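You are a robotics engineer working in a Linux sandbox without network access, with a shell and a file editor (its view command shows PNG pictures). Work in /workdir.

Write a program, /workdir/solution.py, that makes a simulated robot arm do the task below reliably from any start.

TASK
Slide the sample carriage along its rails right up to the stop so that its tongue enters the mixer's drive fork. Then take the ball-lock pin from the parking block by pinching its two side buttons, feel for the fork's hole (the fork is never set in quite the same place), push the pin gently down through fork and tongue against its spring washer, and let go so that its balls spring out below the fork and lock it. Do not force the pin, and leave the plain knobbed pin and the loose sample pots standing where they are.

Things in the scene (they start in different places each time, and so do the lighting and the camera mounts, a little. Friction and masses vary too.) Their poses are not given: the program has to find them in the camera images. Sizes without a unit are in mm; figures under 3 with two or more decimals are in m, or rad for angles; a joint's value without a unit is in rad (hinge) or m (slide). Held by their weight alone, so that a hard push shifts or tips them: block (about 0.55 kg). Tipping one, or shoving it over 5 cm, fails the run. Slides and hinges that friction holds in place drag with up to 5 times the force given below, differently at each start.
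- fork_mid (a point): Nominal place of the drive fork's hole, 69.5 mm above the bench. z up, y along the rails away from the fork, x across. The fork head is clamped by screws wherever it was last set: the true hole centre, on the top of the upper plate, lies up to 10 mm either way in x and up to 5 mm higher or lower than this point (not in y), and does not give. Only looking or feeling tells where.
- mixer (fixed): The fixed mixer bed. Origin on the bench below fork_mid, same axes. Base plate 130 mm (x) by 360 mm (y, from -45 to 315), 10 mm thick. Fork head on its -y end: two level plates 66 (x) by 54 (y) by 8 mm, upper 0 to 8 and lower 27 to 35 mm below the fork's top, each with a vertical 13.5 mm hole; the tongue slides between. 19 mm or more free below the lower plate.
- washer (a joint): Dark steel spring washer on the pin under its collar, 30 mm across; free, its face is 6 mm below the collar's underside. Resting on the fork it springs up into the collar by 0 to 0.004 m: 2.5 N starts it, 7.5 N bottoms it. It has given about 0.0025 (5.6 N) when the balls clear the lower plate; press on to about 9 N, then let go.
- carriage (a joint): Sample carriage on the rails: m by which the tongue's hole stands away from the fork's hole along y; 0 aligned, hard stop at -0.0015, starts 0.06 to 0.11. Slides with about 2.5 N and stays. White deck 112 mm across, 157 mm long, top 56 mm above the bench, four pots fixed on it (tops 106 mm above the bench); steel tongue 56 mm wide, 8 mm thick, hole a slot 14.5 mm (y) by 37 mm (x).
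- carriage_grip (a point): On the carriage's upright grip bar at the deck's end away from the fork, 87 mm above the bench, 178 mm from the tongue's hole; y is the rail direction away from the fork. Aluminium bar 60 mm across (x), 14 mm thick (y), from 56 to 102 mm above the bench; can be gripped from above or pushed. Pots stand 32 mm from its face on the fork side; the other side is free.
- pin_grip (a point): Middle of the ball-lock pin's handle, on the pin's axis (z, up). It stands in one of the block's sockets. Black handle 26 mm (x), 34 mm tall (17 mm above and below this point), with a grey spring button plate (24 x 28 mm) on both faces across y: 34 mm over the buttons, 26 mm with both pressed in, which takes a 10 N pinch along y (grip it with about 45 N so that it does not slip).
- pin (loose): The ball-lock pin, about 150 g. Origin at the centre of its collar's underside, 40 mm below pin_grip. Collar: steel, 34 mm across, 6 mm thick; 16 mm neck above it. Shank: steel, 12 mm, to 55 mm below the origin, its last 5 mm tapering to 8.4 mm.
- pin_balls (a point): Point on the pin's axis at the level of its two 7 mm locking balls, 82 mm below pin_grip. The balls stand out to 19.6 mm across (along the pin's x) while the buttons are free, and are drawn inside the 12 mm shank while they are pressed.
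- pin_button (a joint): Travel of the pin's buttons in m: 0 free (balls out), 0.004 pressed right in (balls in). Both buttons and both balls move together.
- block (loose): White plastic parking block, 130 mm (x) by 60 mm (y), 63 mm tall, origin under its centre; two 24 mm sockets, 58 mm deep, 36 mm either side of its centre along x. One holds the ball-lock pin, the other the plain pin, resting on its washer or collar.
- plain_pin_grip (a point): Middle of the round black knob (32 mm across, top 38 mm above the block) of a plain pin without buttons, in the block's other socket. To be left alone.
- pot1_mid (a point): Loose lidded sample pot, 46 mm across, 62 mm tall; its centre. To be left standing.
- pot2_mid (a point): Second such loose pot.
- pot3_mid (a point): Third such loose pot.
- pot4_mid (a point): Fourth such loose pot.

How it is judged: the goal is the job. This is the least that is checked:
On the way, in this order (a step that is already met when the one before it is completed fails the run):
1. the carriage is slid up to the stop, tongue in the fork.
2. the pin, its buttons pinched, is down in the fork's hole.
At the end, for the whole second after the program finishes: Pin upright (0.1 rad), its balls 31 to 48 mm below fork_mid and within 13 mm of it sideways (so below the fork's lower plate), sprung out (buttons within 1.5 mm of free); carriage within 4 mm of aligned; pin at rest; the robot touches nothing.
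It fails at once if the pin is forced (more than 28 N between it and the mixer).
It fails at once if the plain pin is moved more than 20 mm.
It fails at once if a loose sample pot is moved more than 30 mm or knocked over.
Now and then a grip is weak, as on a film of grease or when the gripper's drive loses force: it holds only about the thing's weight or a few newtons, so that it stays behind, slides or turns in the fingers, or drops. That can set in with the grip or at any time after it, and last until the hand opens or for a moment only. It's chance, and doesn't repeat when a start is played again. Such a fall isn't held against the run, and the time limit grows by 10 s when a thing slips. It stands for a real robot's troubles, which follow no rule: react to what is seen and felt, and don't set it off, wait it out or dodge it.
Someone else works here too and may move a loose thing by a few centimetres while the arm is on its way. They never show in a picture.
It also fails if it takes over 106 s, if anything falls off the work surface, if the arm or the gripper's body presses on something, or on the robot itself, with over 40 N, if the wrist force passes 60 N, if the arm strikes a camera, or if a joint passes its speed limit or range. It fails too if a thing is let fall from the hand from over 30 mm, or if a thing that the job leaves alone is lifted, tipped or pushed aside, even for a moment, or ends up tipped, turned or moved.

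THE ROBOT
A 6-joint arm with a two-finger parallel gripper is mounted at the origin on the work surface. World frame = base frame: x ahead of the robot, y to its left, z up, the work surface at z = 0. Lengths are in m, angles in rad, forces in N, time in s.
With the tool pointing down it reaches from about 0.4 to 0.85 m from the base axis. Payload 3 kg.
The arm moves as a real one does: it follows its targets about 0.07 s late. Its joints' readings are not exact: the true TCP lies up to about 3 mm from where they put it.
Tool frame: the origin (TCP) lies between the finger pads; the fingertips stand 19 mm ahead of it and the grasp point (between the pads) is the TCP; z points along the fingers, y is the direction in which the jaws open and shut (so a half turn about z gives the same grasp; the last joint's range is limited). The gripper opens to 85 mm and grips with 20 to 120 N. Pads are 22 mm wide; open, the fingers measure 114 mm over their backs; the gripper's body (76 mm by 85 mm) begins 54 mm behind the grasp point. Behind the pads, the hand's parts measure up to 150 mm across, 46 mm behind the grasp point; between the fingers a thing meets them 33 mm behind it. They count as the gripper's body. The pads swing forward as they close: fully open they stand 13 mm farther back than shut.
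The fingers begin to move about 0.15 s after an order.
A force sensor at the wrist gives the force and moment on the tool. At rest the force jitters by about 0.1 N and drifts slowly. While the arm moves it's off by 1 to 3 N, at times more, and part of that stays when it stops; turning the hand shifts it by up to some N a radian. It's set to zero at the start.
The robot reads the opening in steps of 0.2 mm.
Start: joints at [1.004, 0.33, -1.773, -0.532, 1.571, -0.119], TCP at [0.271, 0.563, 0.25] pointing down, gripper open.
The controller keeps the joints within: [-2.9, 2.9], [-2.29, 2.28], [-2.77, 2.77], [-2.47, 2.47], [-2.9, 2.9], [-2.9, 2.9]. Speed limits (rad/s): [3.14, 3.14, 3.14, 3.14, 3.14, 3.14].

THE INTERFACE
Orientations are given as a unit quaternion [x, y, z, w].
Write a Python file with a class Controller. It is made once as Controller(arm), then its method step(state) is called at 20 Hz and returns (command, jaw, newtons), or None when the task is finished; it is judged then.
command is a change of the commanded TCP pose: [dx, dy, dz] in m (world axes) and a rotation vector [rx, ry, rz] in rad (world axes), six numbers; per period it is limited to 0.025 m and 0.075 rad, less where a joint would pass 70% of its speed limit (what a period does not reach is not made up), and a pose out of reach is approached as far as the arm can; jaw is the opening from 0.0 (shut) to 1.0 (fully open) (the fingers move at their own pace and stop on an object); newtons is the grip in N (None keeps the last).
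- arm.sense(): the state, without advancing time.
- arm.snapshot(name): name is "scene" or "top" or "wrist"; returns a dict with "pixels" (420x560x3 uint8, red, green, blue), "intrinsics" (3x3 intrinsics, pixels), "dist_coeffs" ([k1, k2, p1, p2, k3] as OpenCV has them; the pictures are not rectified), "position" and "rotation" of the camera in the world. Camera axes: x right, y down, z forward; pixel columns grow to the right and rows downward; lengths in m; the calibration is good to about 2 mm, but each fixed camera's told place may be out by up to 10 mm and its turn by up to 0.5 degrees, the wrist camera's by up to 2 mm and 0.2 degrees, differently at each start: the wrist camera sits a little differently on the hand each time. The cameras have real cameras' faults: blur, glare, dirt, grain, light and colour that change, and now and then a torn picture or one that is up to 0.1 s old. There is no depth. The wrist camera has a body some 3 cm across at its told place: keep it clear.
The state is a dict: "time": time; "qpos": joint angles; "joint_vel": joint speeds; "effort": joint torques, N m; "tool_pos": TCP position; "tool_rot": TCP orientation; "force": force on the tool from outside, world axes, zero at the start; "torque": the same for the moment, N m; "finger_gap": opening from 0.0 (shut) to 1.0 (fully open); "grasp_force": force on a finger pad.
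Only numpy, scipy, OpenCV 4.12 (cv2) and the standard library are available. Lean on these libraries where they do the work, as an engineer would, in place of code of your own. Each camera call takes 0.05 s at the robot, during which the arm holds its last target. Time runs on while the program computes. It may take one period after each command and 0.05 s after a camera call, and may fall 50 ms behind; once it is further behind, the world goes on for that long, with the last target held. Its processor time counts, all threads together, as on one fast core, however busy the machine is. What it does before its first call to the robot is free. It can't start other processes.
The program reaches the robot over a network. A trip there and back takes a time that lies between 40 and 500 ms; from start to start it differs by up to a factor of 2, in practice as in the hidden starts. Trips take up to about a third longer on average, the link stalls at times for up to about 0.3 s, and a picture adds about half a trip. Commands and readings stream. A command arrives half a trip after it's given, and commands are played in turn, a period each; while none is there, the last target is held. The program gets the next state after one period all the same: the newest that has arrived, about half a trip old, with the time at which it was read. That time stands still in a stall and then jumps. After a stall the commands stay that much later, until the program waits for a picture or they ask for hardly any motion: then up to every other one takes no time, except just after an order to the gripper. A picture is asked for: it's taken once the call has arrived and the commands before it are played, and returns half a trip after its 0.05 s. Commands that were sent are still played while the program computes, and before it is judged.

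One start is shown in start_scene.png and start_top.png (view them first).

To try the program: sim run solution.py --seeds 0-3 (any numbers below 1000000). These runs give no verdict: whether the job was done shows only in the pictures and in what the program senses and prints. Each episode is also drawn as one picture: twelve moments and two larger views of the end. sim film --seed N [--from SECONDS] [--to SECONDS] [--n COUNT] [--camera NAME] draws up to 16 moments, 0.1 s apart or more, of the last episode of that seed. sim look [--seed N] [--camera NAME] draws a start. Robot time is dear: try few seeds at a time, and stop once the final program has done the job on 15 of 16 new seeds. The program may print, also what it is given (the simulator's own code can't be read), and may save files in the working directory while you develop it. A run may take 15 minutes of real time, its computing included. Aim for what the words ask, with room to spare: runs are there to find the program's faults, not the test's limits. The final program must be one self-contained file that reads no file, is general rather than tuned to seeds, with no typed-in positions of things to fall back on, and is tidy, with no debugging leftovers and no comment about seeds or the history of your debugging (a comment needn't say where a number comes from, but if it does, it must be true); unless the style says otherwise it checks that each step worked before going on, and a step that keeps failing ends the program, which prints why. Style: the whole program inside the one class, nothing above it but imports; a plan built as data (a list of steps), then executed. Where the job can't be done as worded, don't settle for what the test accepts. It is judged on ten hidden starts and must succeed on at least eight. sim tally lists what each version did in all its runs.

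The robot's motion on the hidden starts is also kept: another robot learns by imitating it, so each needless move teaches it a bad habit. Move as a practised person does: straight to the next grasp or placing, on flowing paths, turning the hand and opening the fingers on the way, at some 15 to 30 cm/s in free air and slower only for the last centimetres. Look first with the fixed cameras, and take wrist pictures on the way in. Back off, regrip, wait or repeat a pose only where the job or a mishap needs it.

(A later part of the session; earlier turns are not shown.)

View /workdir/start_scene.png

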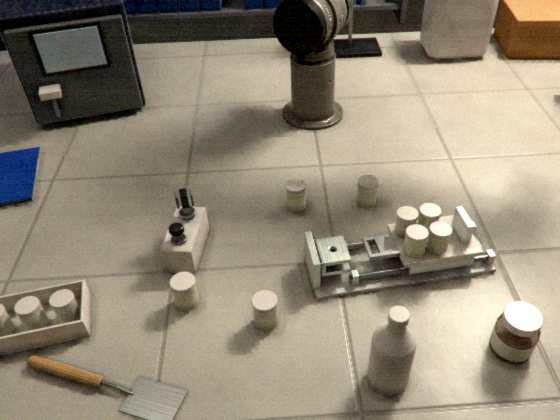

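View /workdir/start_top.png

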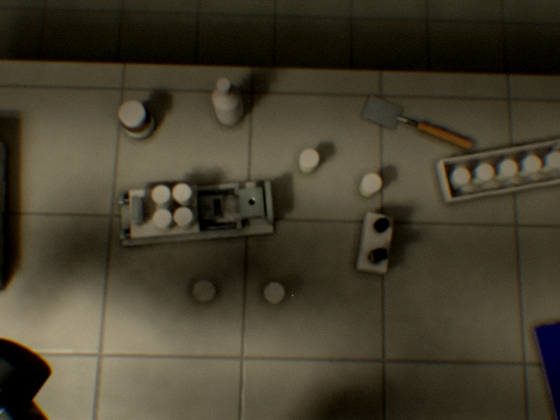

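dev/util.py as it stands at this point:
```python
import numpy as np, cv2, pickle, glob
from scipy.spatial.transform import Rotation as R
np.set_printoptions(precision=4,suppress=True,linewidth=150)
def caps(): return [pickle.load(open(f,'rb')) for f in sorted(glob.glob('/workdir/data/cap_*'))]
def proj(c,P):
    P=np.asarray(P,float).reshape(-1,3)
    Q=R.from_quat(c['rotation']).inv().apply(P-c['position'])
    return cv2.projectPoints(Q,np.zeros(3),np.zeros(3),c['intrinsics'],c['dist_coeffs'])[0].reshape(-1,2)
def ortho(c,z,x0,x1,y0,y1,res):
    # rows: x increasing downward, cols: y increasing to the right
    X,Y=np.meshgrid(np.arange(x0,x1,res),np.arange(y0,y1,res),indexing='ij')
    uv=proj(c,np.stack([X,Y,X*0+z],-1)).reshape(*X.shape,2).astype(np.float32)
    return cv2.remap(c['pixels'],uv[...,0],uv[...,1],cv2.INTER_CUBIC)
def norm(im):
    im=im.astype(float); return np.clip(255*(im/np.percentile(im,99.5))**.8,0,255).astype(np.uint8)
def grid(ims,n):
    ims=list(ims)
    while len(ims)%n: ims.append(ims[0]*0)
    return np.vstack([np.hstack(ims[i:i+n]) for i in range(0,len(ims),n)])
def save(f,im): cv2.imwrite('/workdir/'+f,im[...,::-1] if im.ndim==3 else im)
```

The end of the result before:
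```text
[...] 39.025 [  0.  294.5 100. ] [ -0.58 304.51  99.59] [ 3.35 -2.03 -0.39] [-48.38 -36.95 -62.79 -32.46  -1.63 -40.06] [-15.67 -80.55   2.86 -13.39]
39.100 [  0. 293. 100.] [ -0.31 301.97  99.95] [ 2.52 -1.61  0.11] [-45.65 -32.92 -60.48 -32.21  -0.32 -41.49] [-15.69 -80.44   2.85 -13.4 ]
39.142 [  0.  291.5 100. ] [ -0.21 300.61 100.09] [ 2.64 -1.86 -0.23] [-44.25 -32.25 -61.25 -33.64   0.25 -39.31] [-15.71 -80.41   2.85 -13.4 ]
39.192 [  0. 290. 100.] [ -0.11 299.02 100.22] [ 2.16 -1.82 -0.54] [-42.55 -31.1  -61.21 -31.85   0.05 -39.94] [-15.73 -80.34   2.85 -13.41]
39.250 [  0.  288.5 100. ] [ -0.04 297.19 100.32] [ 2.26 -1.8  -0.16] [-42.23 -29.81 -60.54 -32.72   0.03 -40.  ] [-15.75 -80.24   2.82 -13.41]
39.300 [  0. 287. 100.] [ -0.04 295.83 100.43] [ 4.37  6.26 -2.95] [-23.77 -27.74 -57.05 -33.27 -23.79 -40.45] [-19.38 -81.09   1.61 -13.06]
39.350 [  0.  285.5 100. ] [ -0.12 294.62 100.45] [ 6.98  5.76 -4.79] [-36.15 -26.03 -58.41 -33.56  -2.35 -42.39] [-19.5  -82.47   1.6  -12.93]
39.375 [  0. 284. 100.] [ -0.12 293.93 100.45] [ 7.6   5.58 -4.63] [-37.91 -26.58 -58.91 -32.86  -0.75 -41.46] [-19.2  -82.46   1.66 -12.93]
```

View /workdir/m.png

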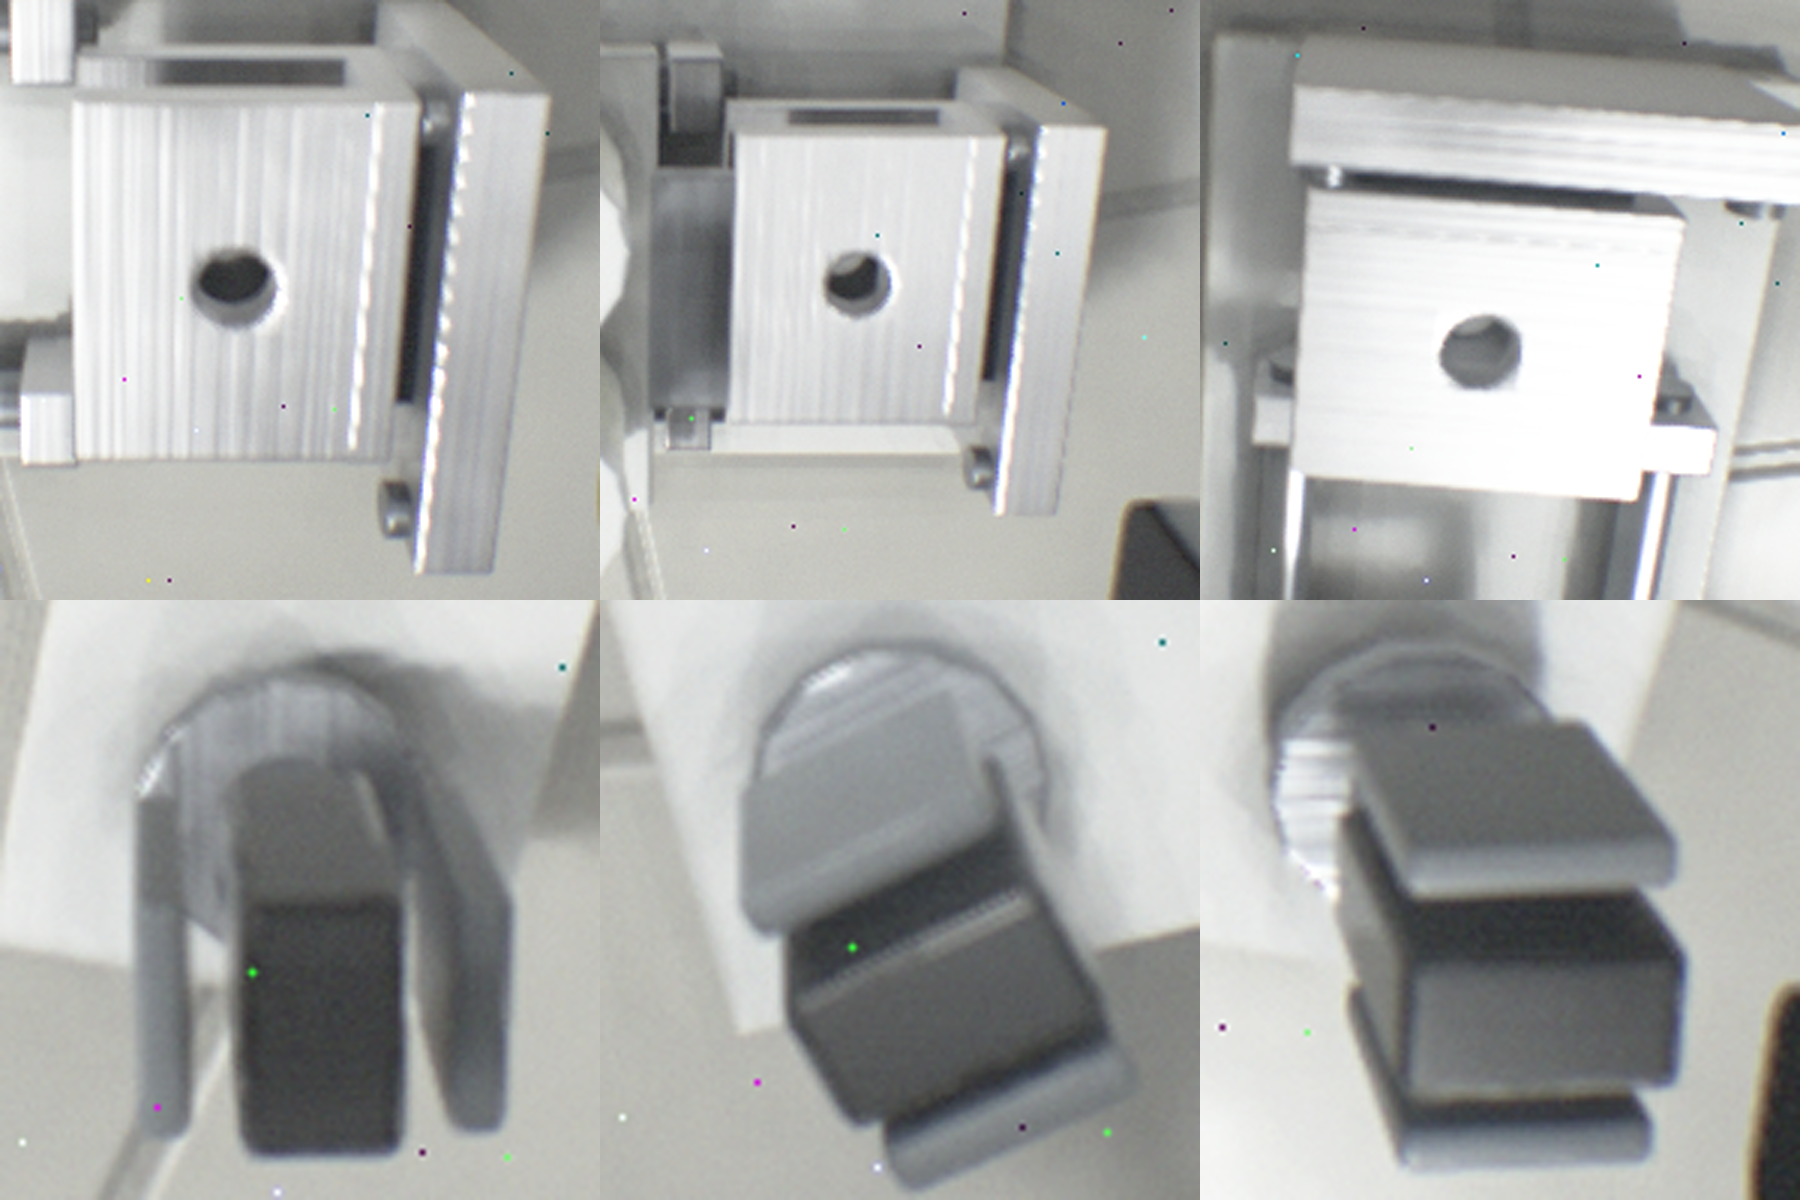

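```bash
cd /workdir/dev; cat > tri.py <<'E'
from util import *
log,pics=pickle.load(open('../data/scan.pkl','rb'))
def ray(c,uv):
    n=cv2.undistortPoints(np.array([[uv]],float),c['intrinsics'],c['dist_coeffs'])[0,0]
    d=R.from_quat(c['rotation']).apply([*n,1]); return c['position'],d/np.linalg.norm(d)
def tri(obs):
    A=0;b=0
    for i,uv in obs:
        o,d=ray(pics[i],uv); M=np.eye(3)-np.outer(d,d); A=A+M;b=b+M@o
    return np.linalg.solve(A,b)
H=tri([(6,(317.8,265.5)),(18,(355.5,224.3)),(9,(323,236.8)),(4,(481.5,236.5)),(8,(301,243))]); print(H)
def view(i,z,x0,x1,y0,y1,res,yaw,O):
    X,Y=np.meshgrid(np.arange(x0,x1,res),np.arange(y0,y1,res),indexing='ij')
    P=R.from_euler('z',yaw).apply(np.stack([X,Y,X*0+z],-1).reshape(-1,3)/1e3)+[O[0],O[1],0]
    uv=proj(pics[i],P).reshape(*X.shape,2).astype(np.float32)
    im=cv2.remap(pics[i]['pixels'],uv[...,0],uv[...,1],cv2.INTER_CUBIC)
    for x in range(int(np.ceil(x0/10))*10,x1,10):
        for y in range(int(np.ceil(y0/10))*10,y1,10):
            cv2.circle(im,(round((y-y0)/res),round((x-x0)/res)),2 if x%50==0 and y%50==0 else 1,(255,0,0) if x and y else (0,0,255),-1)
    cv2.putText(im,'%d z=%.0f'%(i,z),(5,15),0,.5,(255,0,0)); return im
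if __name__=='__main__':
    yaw=-.19
    save('m.png',grid([view(i,z,-80,80,-60,330,.4,yaw,H) for i,z in [(7,H[2]*1e3),(17,H[2]*1e3),(17,106),(2,106),(17,56),(4,H[2]*1e3-13.5),(17,10),(2,10)]],2))
E
python3 tri.py
```

View /workdir/m.png

```text
[ 0.5834 -0.0658  0.0722]
```

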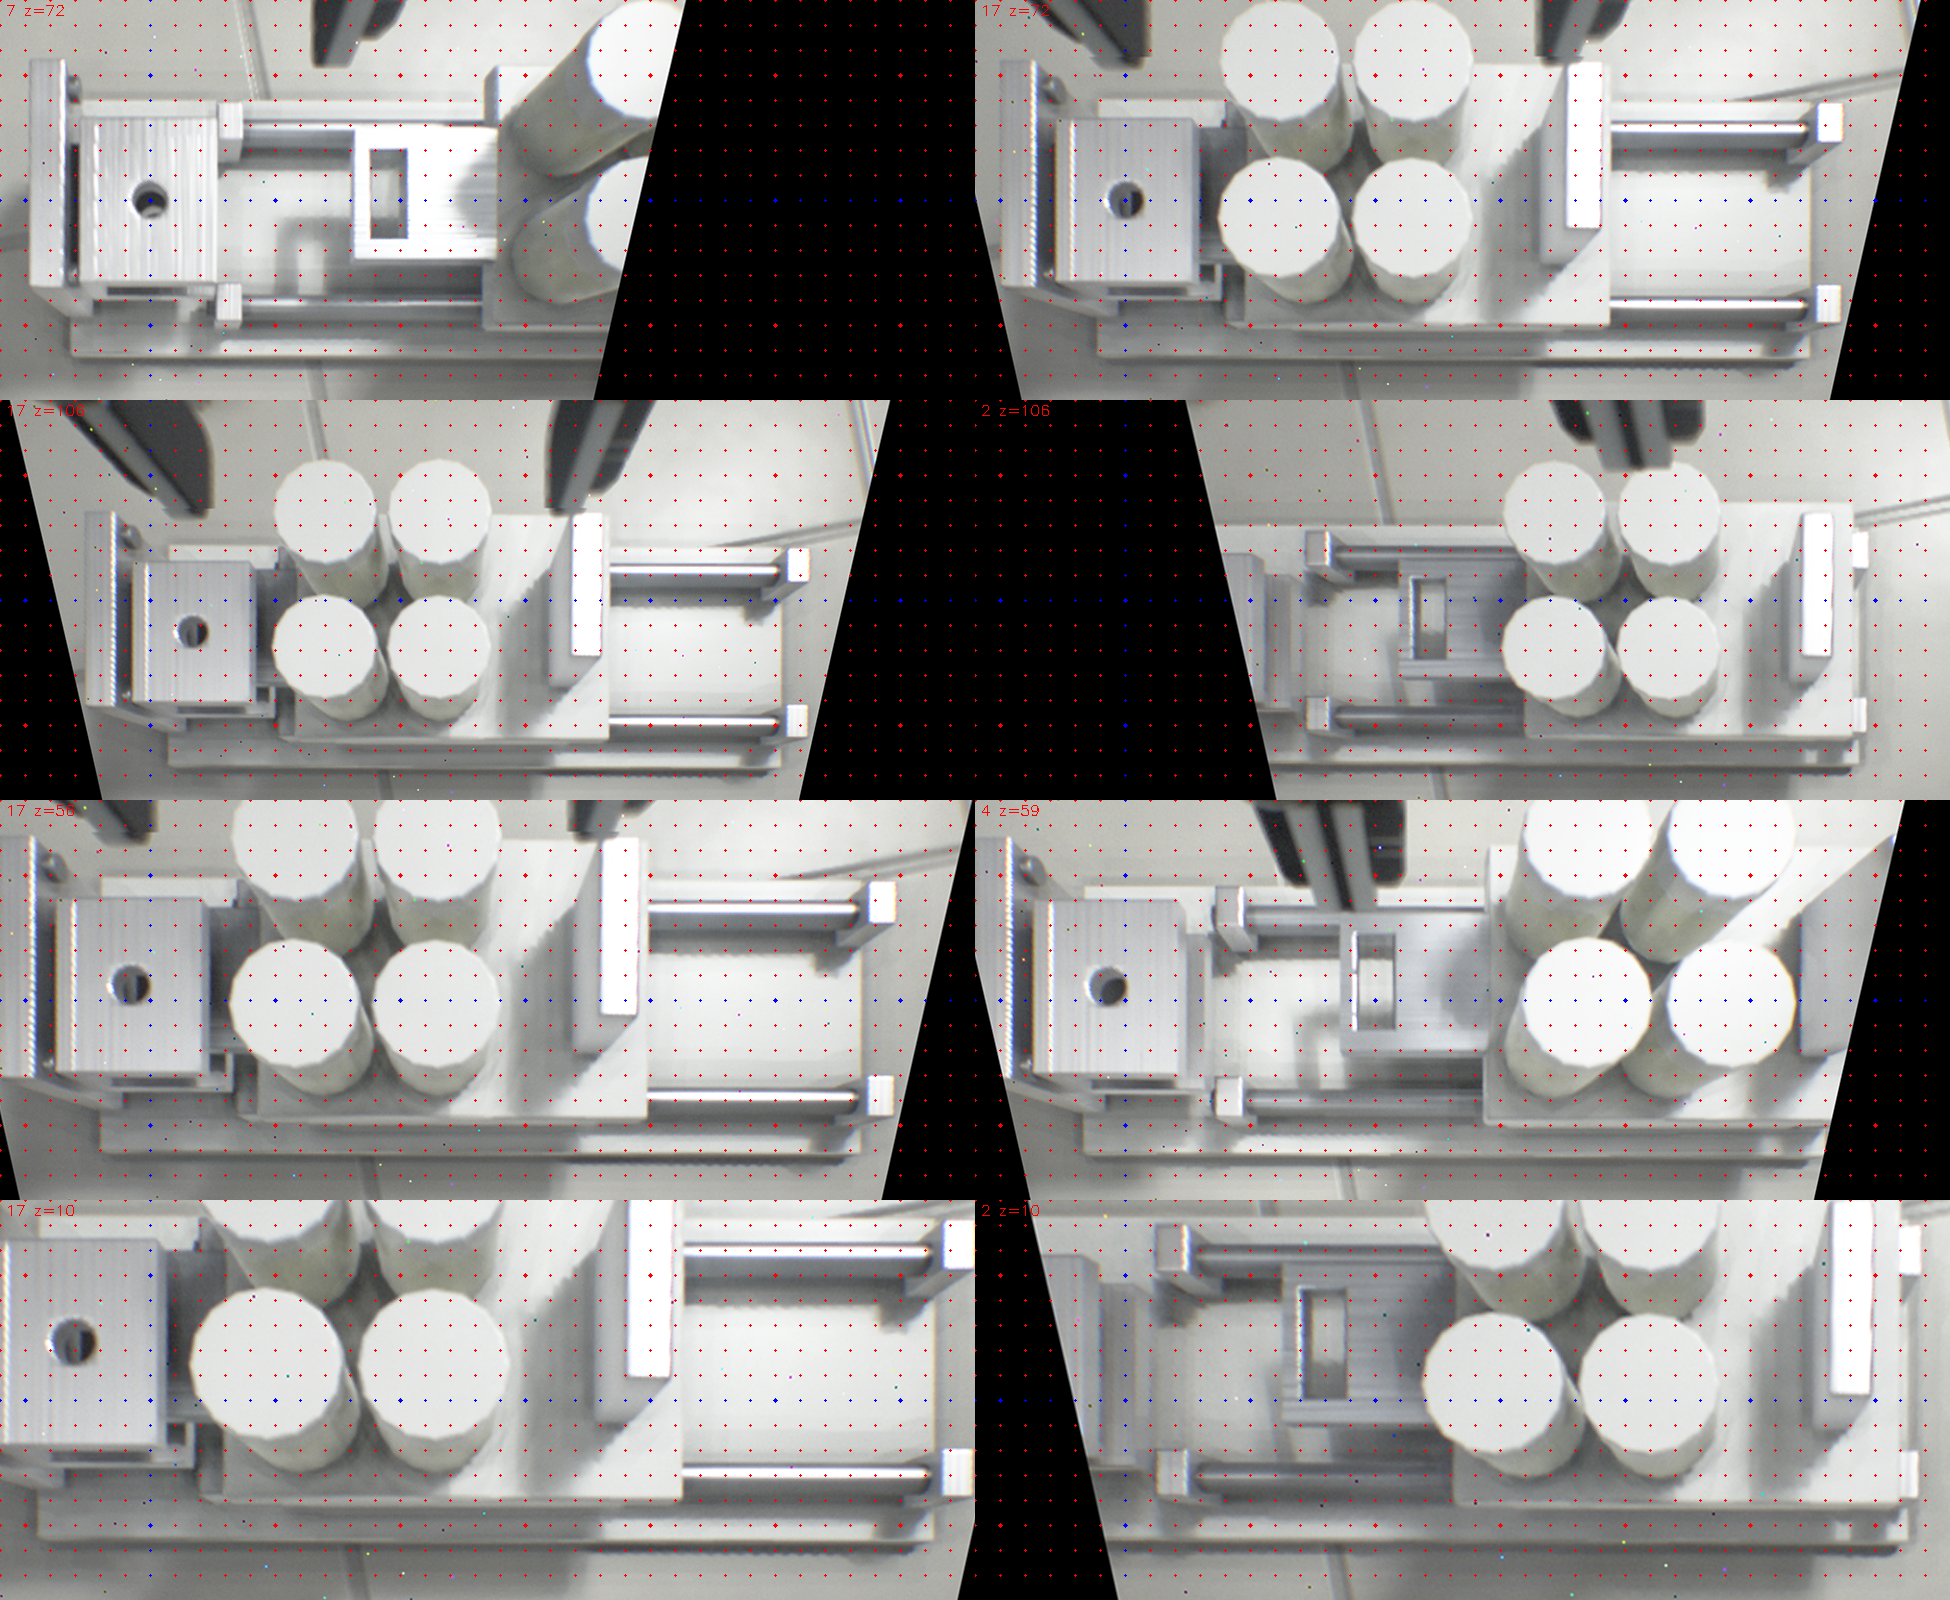

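```bash
cd /workdir/dev; cat > vis.py <<'E'
from types import SimpleNamespace
import cv2, numpy as np
from scipy import fft
from scipy.spatial.transform import Rotation

class V:
    @staticmethod
    def line(a,b,step=4):
        a,b=np.array(a,float),np.array(b,float); L=np.linalg.norm(b-a); n=max(2,round(L/step))
        t=(np.arange(n)[:,None]+.5)/n
        return np.c_[(a+t*(b-a))/1e3,np.tile((b-a)/L,(n,1))]
    @classmethod
    def box(c,x0,x1,y0,y1,z,step=4):
        k=[(x0,y0,z),(x1,y0,z),(x1,y1,z),(x0,y1,z)]
        return np.vstack([c.line(k[i],k[(i+1)%4],step) for i in range(4)])
    @staticmethod
    def ring(x,y,z,r,step=4,span=(-np.pi,np.pi)):
        n=round((span[1]-span[0])*r/step); a=span[0]+(np.arange(n)+.5)/n*(span[1]-span[0])
        return np.c_[(x+r*np.cos(a))/1e3,(y+r*np.sin(a))/1e3,0*a+z/1e3,-np.sin(a),np.cos(a),0*a]
    @staticmethod
    def view(shot):
        K=np.array(shot['intrinsics'])
        rgb=cv2.undistort(cv2.medianBlur(shot['pixels'],3),K,np.array(shot['dist_coeffs']))
        grey=rgb.astype(np.float32).mean(2)
        grey/=np.median(grey)+1
        return SimpleNamespace(K=K,pos=np.array(shot['position']),rot=Rotation.from_quat(shot['rotation']).as_matrix(),grey=grey,rgb=rgb)
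    @staticmethod
    def project(v,P):
        q=(P-v.pos)@v.rot@v.K.T
        return (q[...,:2]/q[...,2:]).astype(np.float32)
    @staticmethod
    def sample(im,uv):
        return cv2.remap(im,uv.astype(np.float32),None,cv2.INTER_LINEAR,borderMode=cv2.BORDER_REPLICATE)
    @staticmethod
    def place(E,pose):
        c,s=np.cos(pose[3]),np.sin(pose[3]); M=np.array([[c,s,0],[-s,c,0],[0,0,1]])
        return E[:,:3]@M+pose[:3],E[:,3:]@M
    @classmethod
    def scores(c,v,E,centre,reach,yaws,cell,signed=False,soft=3.,blur=1.):
        """score[yaw,i,j] for origin at centre+((i,j)-m)*cell"""
        m=int(reach/cell); pad=int(np.hypot(E[:,0],E[:,1]).max()/cell)+2
        n=fft.next_fast_len(2*(m+pad)+1)
        ax=(np.arange(n)-m-pad)*cell
        X,Y=np.meshgrid(centre[0]+ax,centre[1]+ax,indexing='ij')
        layers=[]
        for z in np.unique(E[:,2]):
            uv=c.project(v,np.dstack([X,Y,0*X+centre[2]+z]))
            im=cv2.GaussianBlur(np.sqrt(c.sample(v.grey,uv)),(0,0),blur)
            g=cv2.Sobel(im,cv2.CV_32F,0,1)+1j*cv2.Sobel(im,cv2.CV_32F,1,0)
            ins=(uv>2).all(2)&(uv<np.array(v.grey.shape[::-1])-3).all(2)
            g*=ins
            eps=soft*np.median(abs(g[ins]))+1e-4
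            g/=np.hypot(abs(g),eps)
            layers.append((E[E[:,2]==z],fft.fft2(g if signed else g*g)))
        out=[]
        for yaw in yaws:
            tot=0
            for e,F in layers:
                P,T=c.place(e,[0,0,0,yaw]); nrm=T[:,1]-1j*T[:,0]
                t=np.zeros((n,n),np.complex64)
                ij=np.rint(P[:,:2]/cell).astype(int)+pad
                np.add.at(t,tuple(ij.T),nrm if signed else nrm**2)
                tot=tot+F*fft.fft2(t).conj()
            out.append(fft.ifft2(tot).real[:2*m+1,:2*m+1]/len(E))
        return np.array(out)
    @classmethod
    def search(c,v,E,centre,reach,yaws,cell,**k):
        S=c.scores(v,E,centre,reach,yaws,cell,**k); a,i,j=np.unravel_index(S.argmax(),S.shape); m=S.shape[1]//2
        return np.array([centre[0]+(i-m)*cell,centre[1]+(j-m)*cell,centre[2],yaws[a]]),S.max()
    @classmethod
    def fit(c,views,edges,x0,sigma,ranges=(4,3,2,1.5,1.5),dbg=None):
        x0=np.array(x0,float); x=x0.copy(); sigma=np.array(sigma,float)
        for L in ranges:
            A=[np.eye(len(x))]; b=[(x0-x)/sigma]; hits=[]
            P,T=edges(x)
            moved=[edges(x+d)[0] for d in np.diag(sigma*.01)]
            for v in views:
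                uv=c.project64(v,P); t=c.project64(v,P+T*1e-3)-uv; t/=np.linalg.norm(t,axis=1)[:,None]; n=t[:,::-1]*[1,-1]
                s=np.arange(-L-1,L+1.01,.25)
                prof=sum(c.sample(v.grey,(uv+k*t)[:,None]+s[:,None]*n[:,None]) for k in(-1,0,1))/3
                prof=cv2.GaussianBlur(prof,(9,1),2)
                g=abs(prof[:,4:]-prof[:,:-4]); s=s[2:-2]
                peak=(g[:,1:-1]>=g[:,:-2])&(g[:,1:-1]>g[:,2:])
                k=(peak*np.minimum(g[:,1:-1],.3)*np.exp(-.5*(s[1:-1]/L)**2)).argmax(1)+1; r=np.arange(len(k))
                l,m,h=g[r,k-1],g[r,k],g[r,k+1]
                off=s[k]+.125*np.clip((l-h)/(l-2*m+h-1e-9),-1,1)
                ins=(uv>L+2).all(1)&(uv<np.array(v.grey.shape[::-1])-L-3).all(1)
                w=peak[r,k-1]*ins*m**2/(m**2+.02**2)/(1+(off/(.4*L))**2)
                J=np.stack([((c.project64(v,Q)-uv)*n).sum(1)*100 for Q in moved],1)
                A.append(J*np.sqrt(w)[:,None]); b.append(off*np.sqrt(w)); hits.append(w[ins])
                if dbg is not None: dbg[id(v)]=(uv,n,off,w)
            x+=sigma*np.linalg.lstsq(np.vstack(A),np.concatenate(b),rcond=None)[0]
        hits=np.concatenate(hits)
        return x,hits.sum()/max(len(hits),len(P)/3)
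    @staticmethod
    def project64(v,P):
        q=(P-v.pos)@v.rot@v.K.T
        return q[...,:2]/q[...,2:]
L,B,O=V.line,V.box,V.ring
CAR=np.vstack([O(x,y,106,20.5) for x in(-27,27) for y in(72,118)]+[B(-30,30,171,185,102),L((-56,197,56),(56,197,56),6),L((56,40,56),(56,197,56),6),L((-56,140,56),(-56,197,56),6),B(-18.5,18.5,-7.25,7.25,56),L((28,-14,56),(28,40,56)),L((-28,-14,56),(-28,40,56)),L((-28,-14,56),(28,-14,56))])
FORK=np.vstack([O(0,0,0,6.75,1),L((33,-27,0),(33,27,0),2),L((-33,-27,0),(-33,27,0),2),L((-33,27,0),(33,27,0),2)])
def draw(v,P,im=None,s=1,col=(255,0,0)):
    if im is None: im=cv2.resize(v.rgb,None,fx=s,fy=s,interpolation=cv2.INTER_CUBIC)
    for u in V.project(v,P): cv2.circle(im,tuple(np.rint((u+.5)*s-.5).astype(int).tolist()),1 if s>1 else 0,col,-1)
    return im
E
cat > t1.py <<'E'
from util import *; from vis import *; import time
log,pics=pickle.load(open('../data/scan.pkl','rb'))
W=[V.view(p) for p in pics]
np.set_printoptions(precision=2)
for i in [4,5,6,7,8,9,10,17,18]:
    t=time.time()
    p,s=V.search(W[i],FORK,[.59,-.06,.0695],.02,[-.19],.001)
    x,q=V.fit([W[i]],lambda x:V.place(FORK,x),p,[.01,.01,.01,.1]); print(i,p*1e3,s,x*1e3,q,time.time()-t)
def ed(x):
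    r,w,y0,y1,zc=x[4:]
    E=np.vstack([O(0,0,0,6.75,1)*[r/6.75,r/6.75,1,1,1,1],L((33,-27,0),(33,27,0),2)*[w/33,1,1,1,1,1],L((-33,-27,0),(-33,27,0),2)*[w/33,1,1,1,1,1],L((-33,27,0),(33,27,0),2)*[1,y1/27,1,1,1,1],L((-33,-27,0),(33,-27,0),2)*[1,y0/27,1,1,1,1]])
    return V.place(E,x[:4])
x,q=V.fit([W[i] for i in [4,5,6,7,17,18]],ed,[.5834,-.0658,.0722,-.19,6.75,33,28,27,0],[.01,.01,.01,.1,1,1,1,1,1]);print(x[:4]*1e3,x[4:],q)
for i in [0,1,2,3,4,5,17,18]:
    t=time.time()
    d=.092 if i<10 else 0
    p,s=V.search(W[i],CAR,[.575+d*.19,-.065+d,0],.03,np.arange(-.3,-.08,.03),.002)
    x,q=V.fit([W[i]],lambda x:V.place(CAR,x),p,[.01,.01,.003,.1]); print(i,p*1e3,s,x*1e3,q,time.time()-t)
    if i==2: im=draw(W[i],V.place(CAR,x)[0],s=3)
save('m.png',im)
E
python3 t1.py
```

View /workdir/m.png

```text
4 [ 582.   -65.    69.5 -190. ] 0.5723808 [ 582.66  -64.69   70.76 -190.76] 0.4337127644767673 0.00531315803527832
5 [ 582.   -66.    69.5 -190. ] 0.55440325 [ 583.03  -65.44   71.74 -179.14] 0.5204456694425956 0.0040378570556640625
6 [ 583.   -66.    69.5 -190. ] 0.5280273 [ 581.75  -65.96   68.66 -187.61] 0.5083525457450474 0.003973484039306641
7 [ 582.   -66.    69.5 -190. ] 0.54533917 [ 582.56  -66.     72.22 -194.57] 0.7503448373498455 0.0038950443267822266
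8 [ 584.   -67.    69.5 -190. ] 0.6997945 [ 583.91  -68.04   66.4  -200.8 ] 0.6593061401593777 0.0038344860076904297
9 [ 582.   -64.    69.5 -190. ] 0.6860905 [ 582.39  -63.89   70.24 -194.95] 0.6398918578553733 0.0037763118743896484
10 [ 582.   -64.    69.5 -190. ] 0.54559135 [ 581.7   -65.58   70.68 -195.41] 0.6016254016999251 0.0037271976470947266
17 [ 582.   -66.    69.5 -190. ] 0.75317764 [ 581.94  -66.58   70.07 -192.34] 0.7087616120342811 0.003914356231689453
18 [ 582.   -66.    69.5 -190. ] 0.72736496 [ 582.37  -65.81   71.5  -191.54] 0.7780229270863216 0.0038487911224365234
[ 582.62  -65.82   71.23 -192.18] [ 7.1  32.88 28.33 26.72  0.  ] 0.6603571835695637
0 [ 596.48   33.      0.   -180.  ] 0.43581462 [ 593.95   32.45   -1.45 -190.17] 0.5949015017865417 0.024587392807006836
1 [ 596.48   33.      0.   -180.  ] 0.3253518 [ 594.35   32.46   -1.04 -188.72] 0.5285567272077155 0.024199962615966797
2 [ 592.48   33.      0.   -210.  ] 0.52400124 [ 593.43   33.51   -0.   -199.26] 0.5500184072926007 0.024454593658447266
3 [ 592.48   33.      0.   -210.  ] 0.40836456 [ 593.44   32.89   -1.12 -194.92] 0.45360134845968547 0.02414226531982422
4 [ 596.48   33.      0.   -180.  ] 0.3707607 [ 593.78   33.63   -0.13 -193.29] 0.5246772291612571 0.023694515228271484
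5 [ 594.48   35.      0.   -210.  ] 0.29205856 [ 593.32   34.16   -0.2  -198.88] 0.5649709890762512 0.02344822883605957
17 [ 577.  -67.    0. -180.] 0.42629355 [ 574.01  -66.43   -0.16 -194.01] 0.4403542192161292 0.02366161346435547
18 [ 571.  -65.    0. -210.] 0.40318292 [ 573.26  -65.88   -0.39 -198.56] 0.3569095871389928 0.02390265464782715
```

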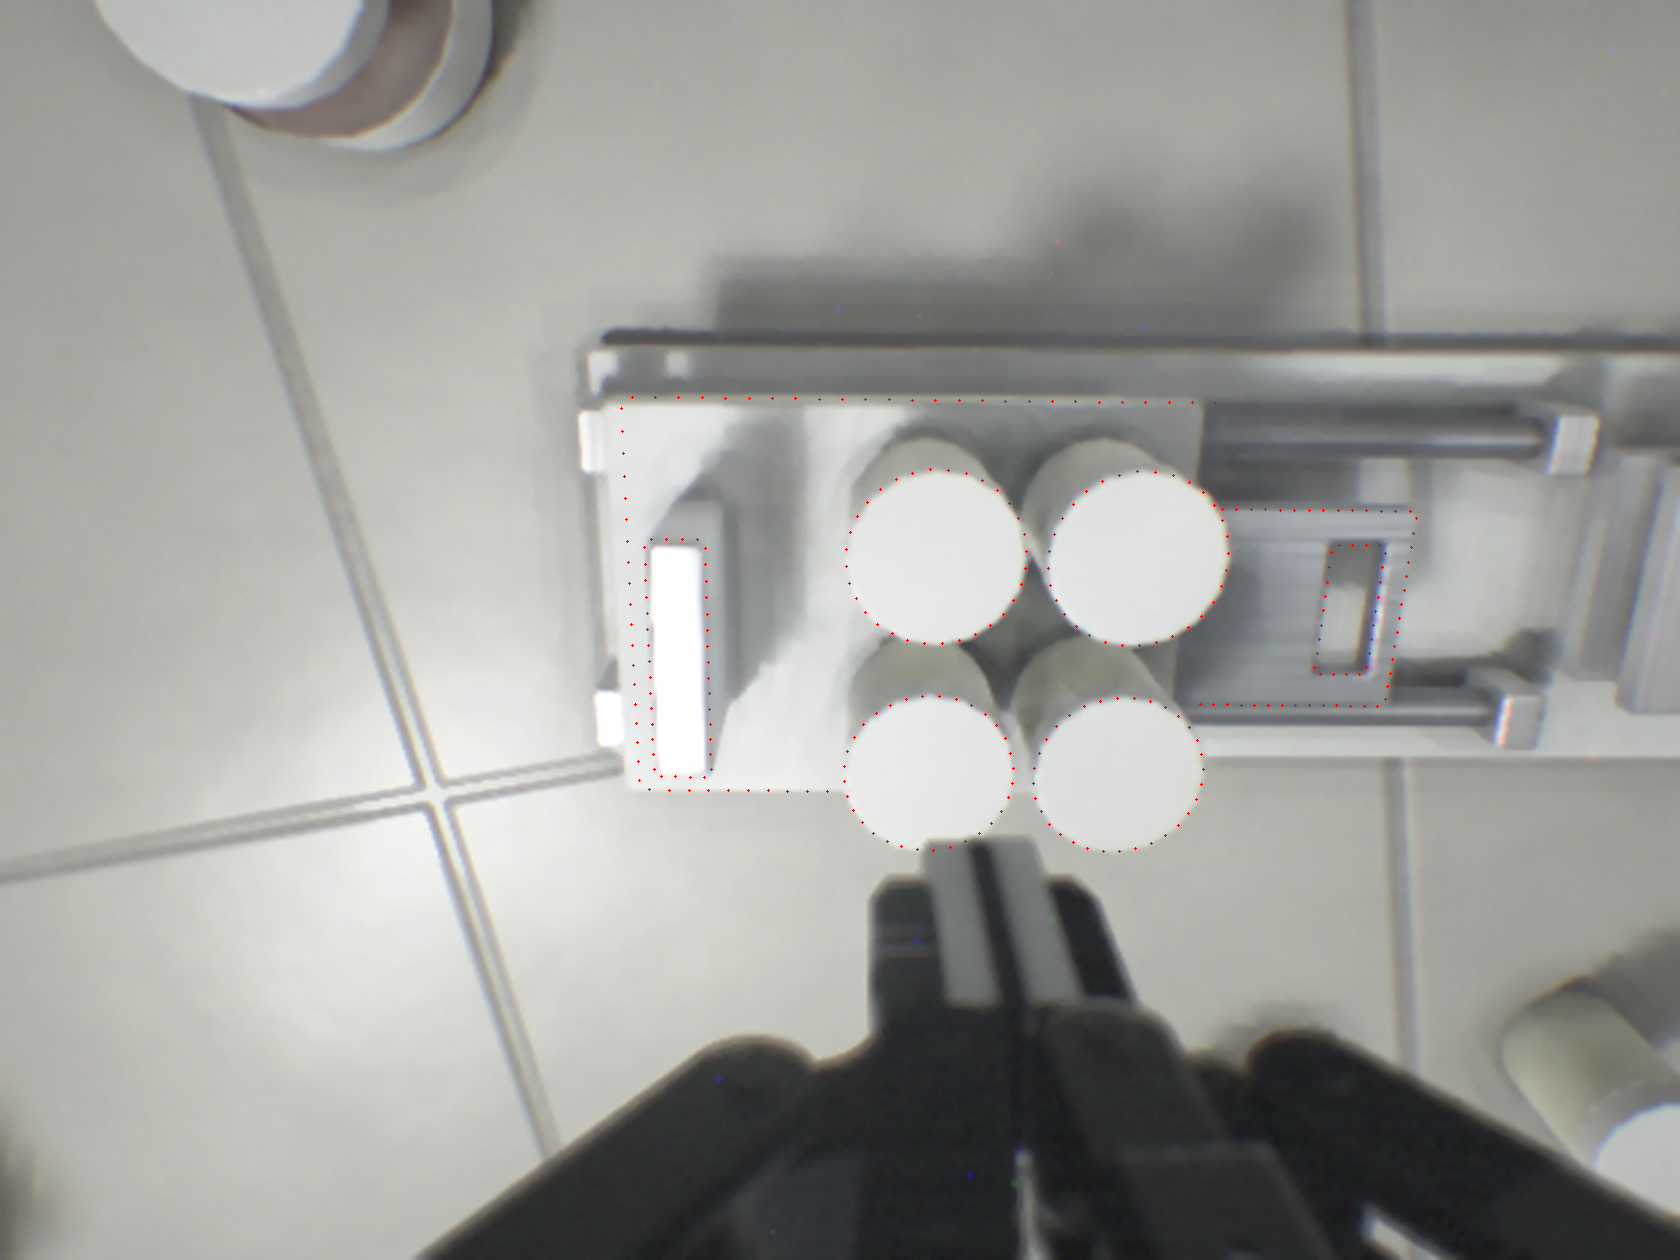

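```bash
cd /workdir/dev; cat >> vis.py <<'E'
CAR=np.vstack([O(x,y,106,20.5) for x in(-27,27) for y in(72,118)]+[B(-29,29,172,184,102),L((-56,201,56),(56,201,56),6),L((56,44,56),(56,201,56),6),L((-56,44,56),(-56,201,56),6),B(-18.5,18.5,-7.25,7.25,56),L((28,-14,56),(28,44,56)),L((-28,-14,56),(-28,44,56)),L((-28,-14,56),(28,-14,56))])
BLOCK=B(-65,65,-30,30,63)
E
cat > t2.py <<'E'
from util import *; from vis import *; import time
from tri import view
log,pics=pickle.load(open('../data/scan.pkl','rb'))
W=[V.view(p) for p in pics]
np.set_printoptions(precision=2)
for i in [10,11,12,13,14]:
    p,s=V.search(W[i],BLOCK,[.53,-.29,0],.04,np.arange(-.5,.5,.04),.002)
    x,q=V.fit([W[i]],lambda x:V.place(BLOCK,x),p,[.01,.01,.01,.1]); print(i,p*1e3,s,x*1e3,q)
x,q=V.fit([W[i] for i in [10,11,12,13,14]],lambda x:V.place(BLOCK,x),x,[.01,.01,.01,.1]); print(x*1e3)
ex=np.array([np.cos(x[3]),np.sin(x[3]),0]); P=x[:3]-.036*ex; K=x[:3]+.036*ex
save('m.png',grid([view(i,z,-35,35,-35,35,.18,yaw,Q) for z,Q,yaw in [(126,P,.37),(75,P,.37),(93,K,0)] for i in [10,11,12,13,14]],5))
E
python3 t2.py
cat > t3.py <<'E'
from util import *; from vis import *; import time
np.set_printoptions(precision=1)
for c in caps():
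  for n in ['top','scene']:
    v=V.view(c[n][0]); t=time.time()
    yaws=np.radians(np.arange(-180,180,5))
    S=V.scores(v,CAR,[.55,0,0],.36,yaws,.004,blur=.8); a,i,j=np.unravel_index(S.argmax(),S.shape); m=S.shape[1]//2
    s=S.max(); S[:,max(i-4,0):i+5,max(j-4,0):j+5]=0
    print(n,550+(i-m)*4,(j-m)*4,round(np.degrees(yaws[a])),'%.2f %.2f  %.2fs'%(s,S.max(),time.time()-t),end=' | ')
  print()
E
python3 t3.py
```

View /workdir/m.png

```text
[ 0.5834 -0.0658  0.0722]
10 [ 528. -292.    0.  180.] 0.69362086 [ 528.45 -290.58    5.19  184.26] 0.41855183256589407
11 [ 528. -292.    0.  220.] 0.6127434 [ 528.85 -292.09    1.81  188.93] 0.7769429872700953
12 [ 530. -292.    0.  180.] 0.6505821 [ 528.81 -291.41    5.02  189.71] 0.6171075347858109
13 [ 528. -282.    0.  180.] 0.40994668 [ 527.99 -280.23   -1.75  185.53] 0.3219815655798898
14 [ 516. -294.    0.  220.] 0.35566404 [ 515.54 -294.78    2.7   189.45] 0.3764580123309881
[ 514.51 -294.72    2.11  189.75]
top 602 36 -10 0.47 0.40  0.13s | scene 590 40 -10 0.59 0.39  0.13s | 
top 550 88 10 0.50 0.41  0.13s | scene 566 76 10 0.66 0.43  0.13s | 
top 578 32 -10 0.66 0.44  0.13s | scene 562 36 -10 0.53 0.35  0.12s | 
top 538 -8 0 0.52 0.38  0.13s | scene 554 -4 5 0.56 0.43  0.12s | 
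top 594 52 -5 0.51 0.38  0.13s | scene 590 48 -5 0.54 0.32  0.12s | 
top 602 48 -10 0.69 0.51  0.12s | scene 594 52 -10 0.45 0.36  0.12s | 
top 578 52 0 0.58 0.47  0.12s | scene 578 52 0 0.55 0.37  0.12s | 
top 586 72 -5 0.63 0.41  0.12s | scene 582 80 -5 0.55 0.46  0.12s | 
top 542 104 5 0.64 0.49  0.12s | scene 562 104 5 0.57 0.39  0.12s | 
top 590 40 5 0.46 0.39  0.12s | scene 582 40 10 0.46 0.36  0.12s | 
top 602 20 -10 0.62 0.45  0.12s | scene 606 24 -10 0.67 0.42  0.12s | 
top 546 24 -10 0.42 0.33  0.12s | scene 554 16 -10 0.51 0.31  0.12s | 
top 562 88 -10 0.69 0.50  0.12s | scene 574 76 -10 0.58 0.38  0.12s | 
top 610 68 -5 0.69 0.48  0.12s | scene 598 60 -5 0.57 0.34  0.12s | 
top 578 48 10 0.60 0.41  0.12s | scene 578 44 10 0.56 0.37  0.12s | 
top 598 80 -10 0.70 0.52  0.12s | scene 602 80 -10 0.59 0.42  0.12s |
```

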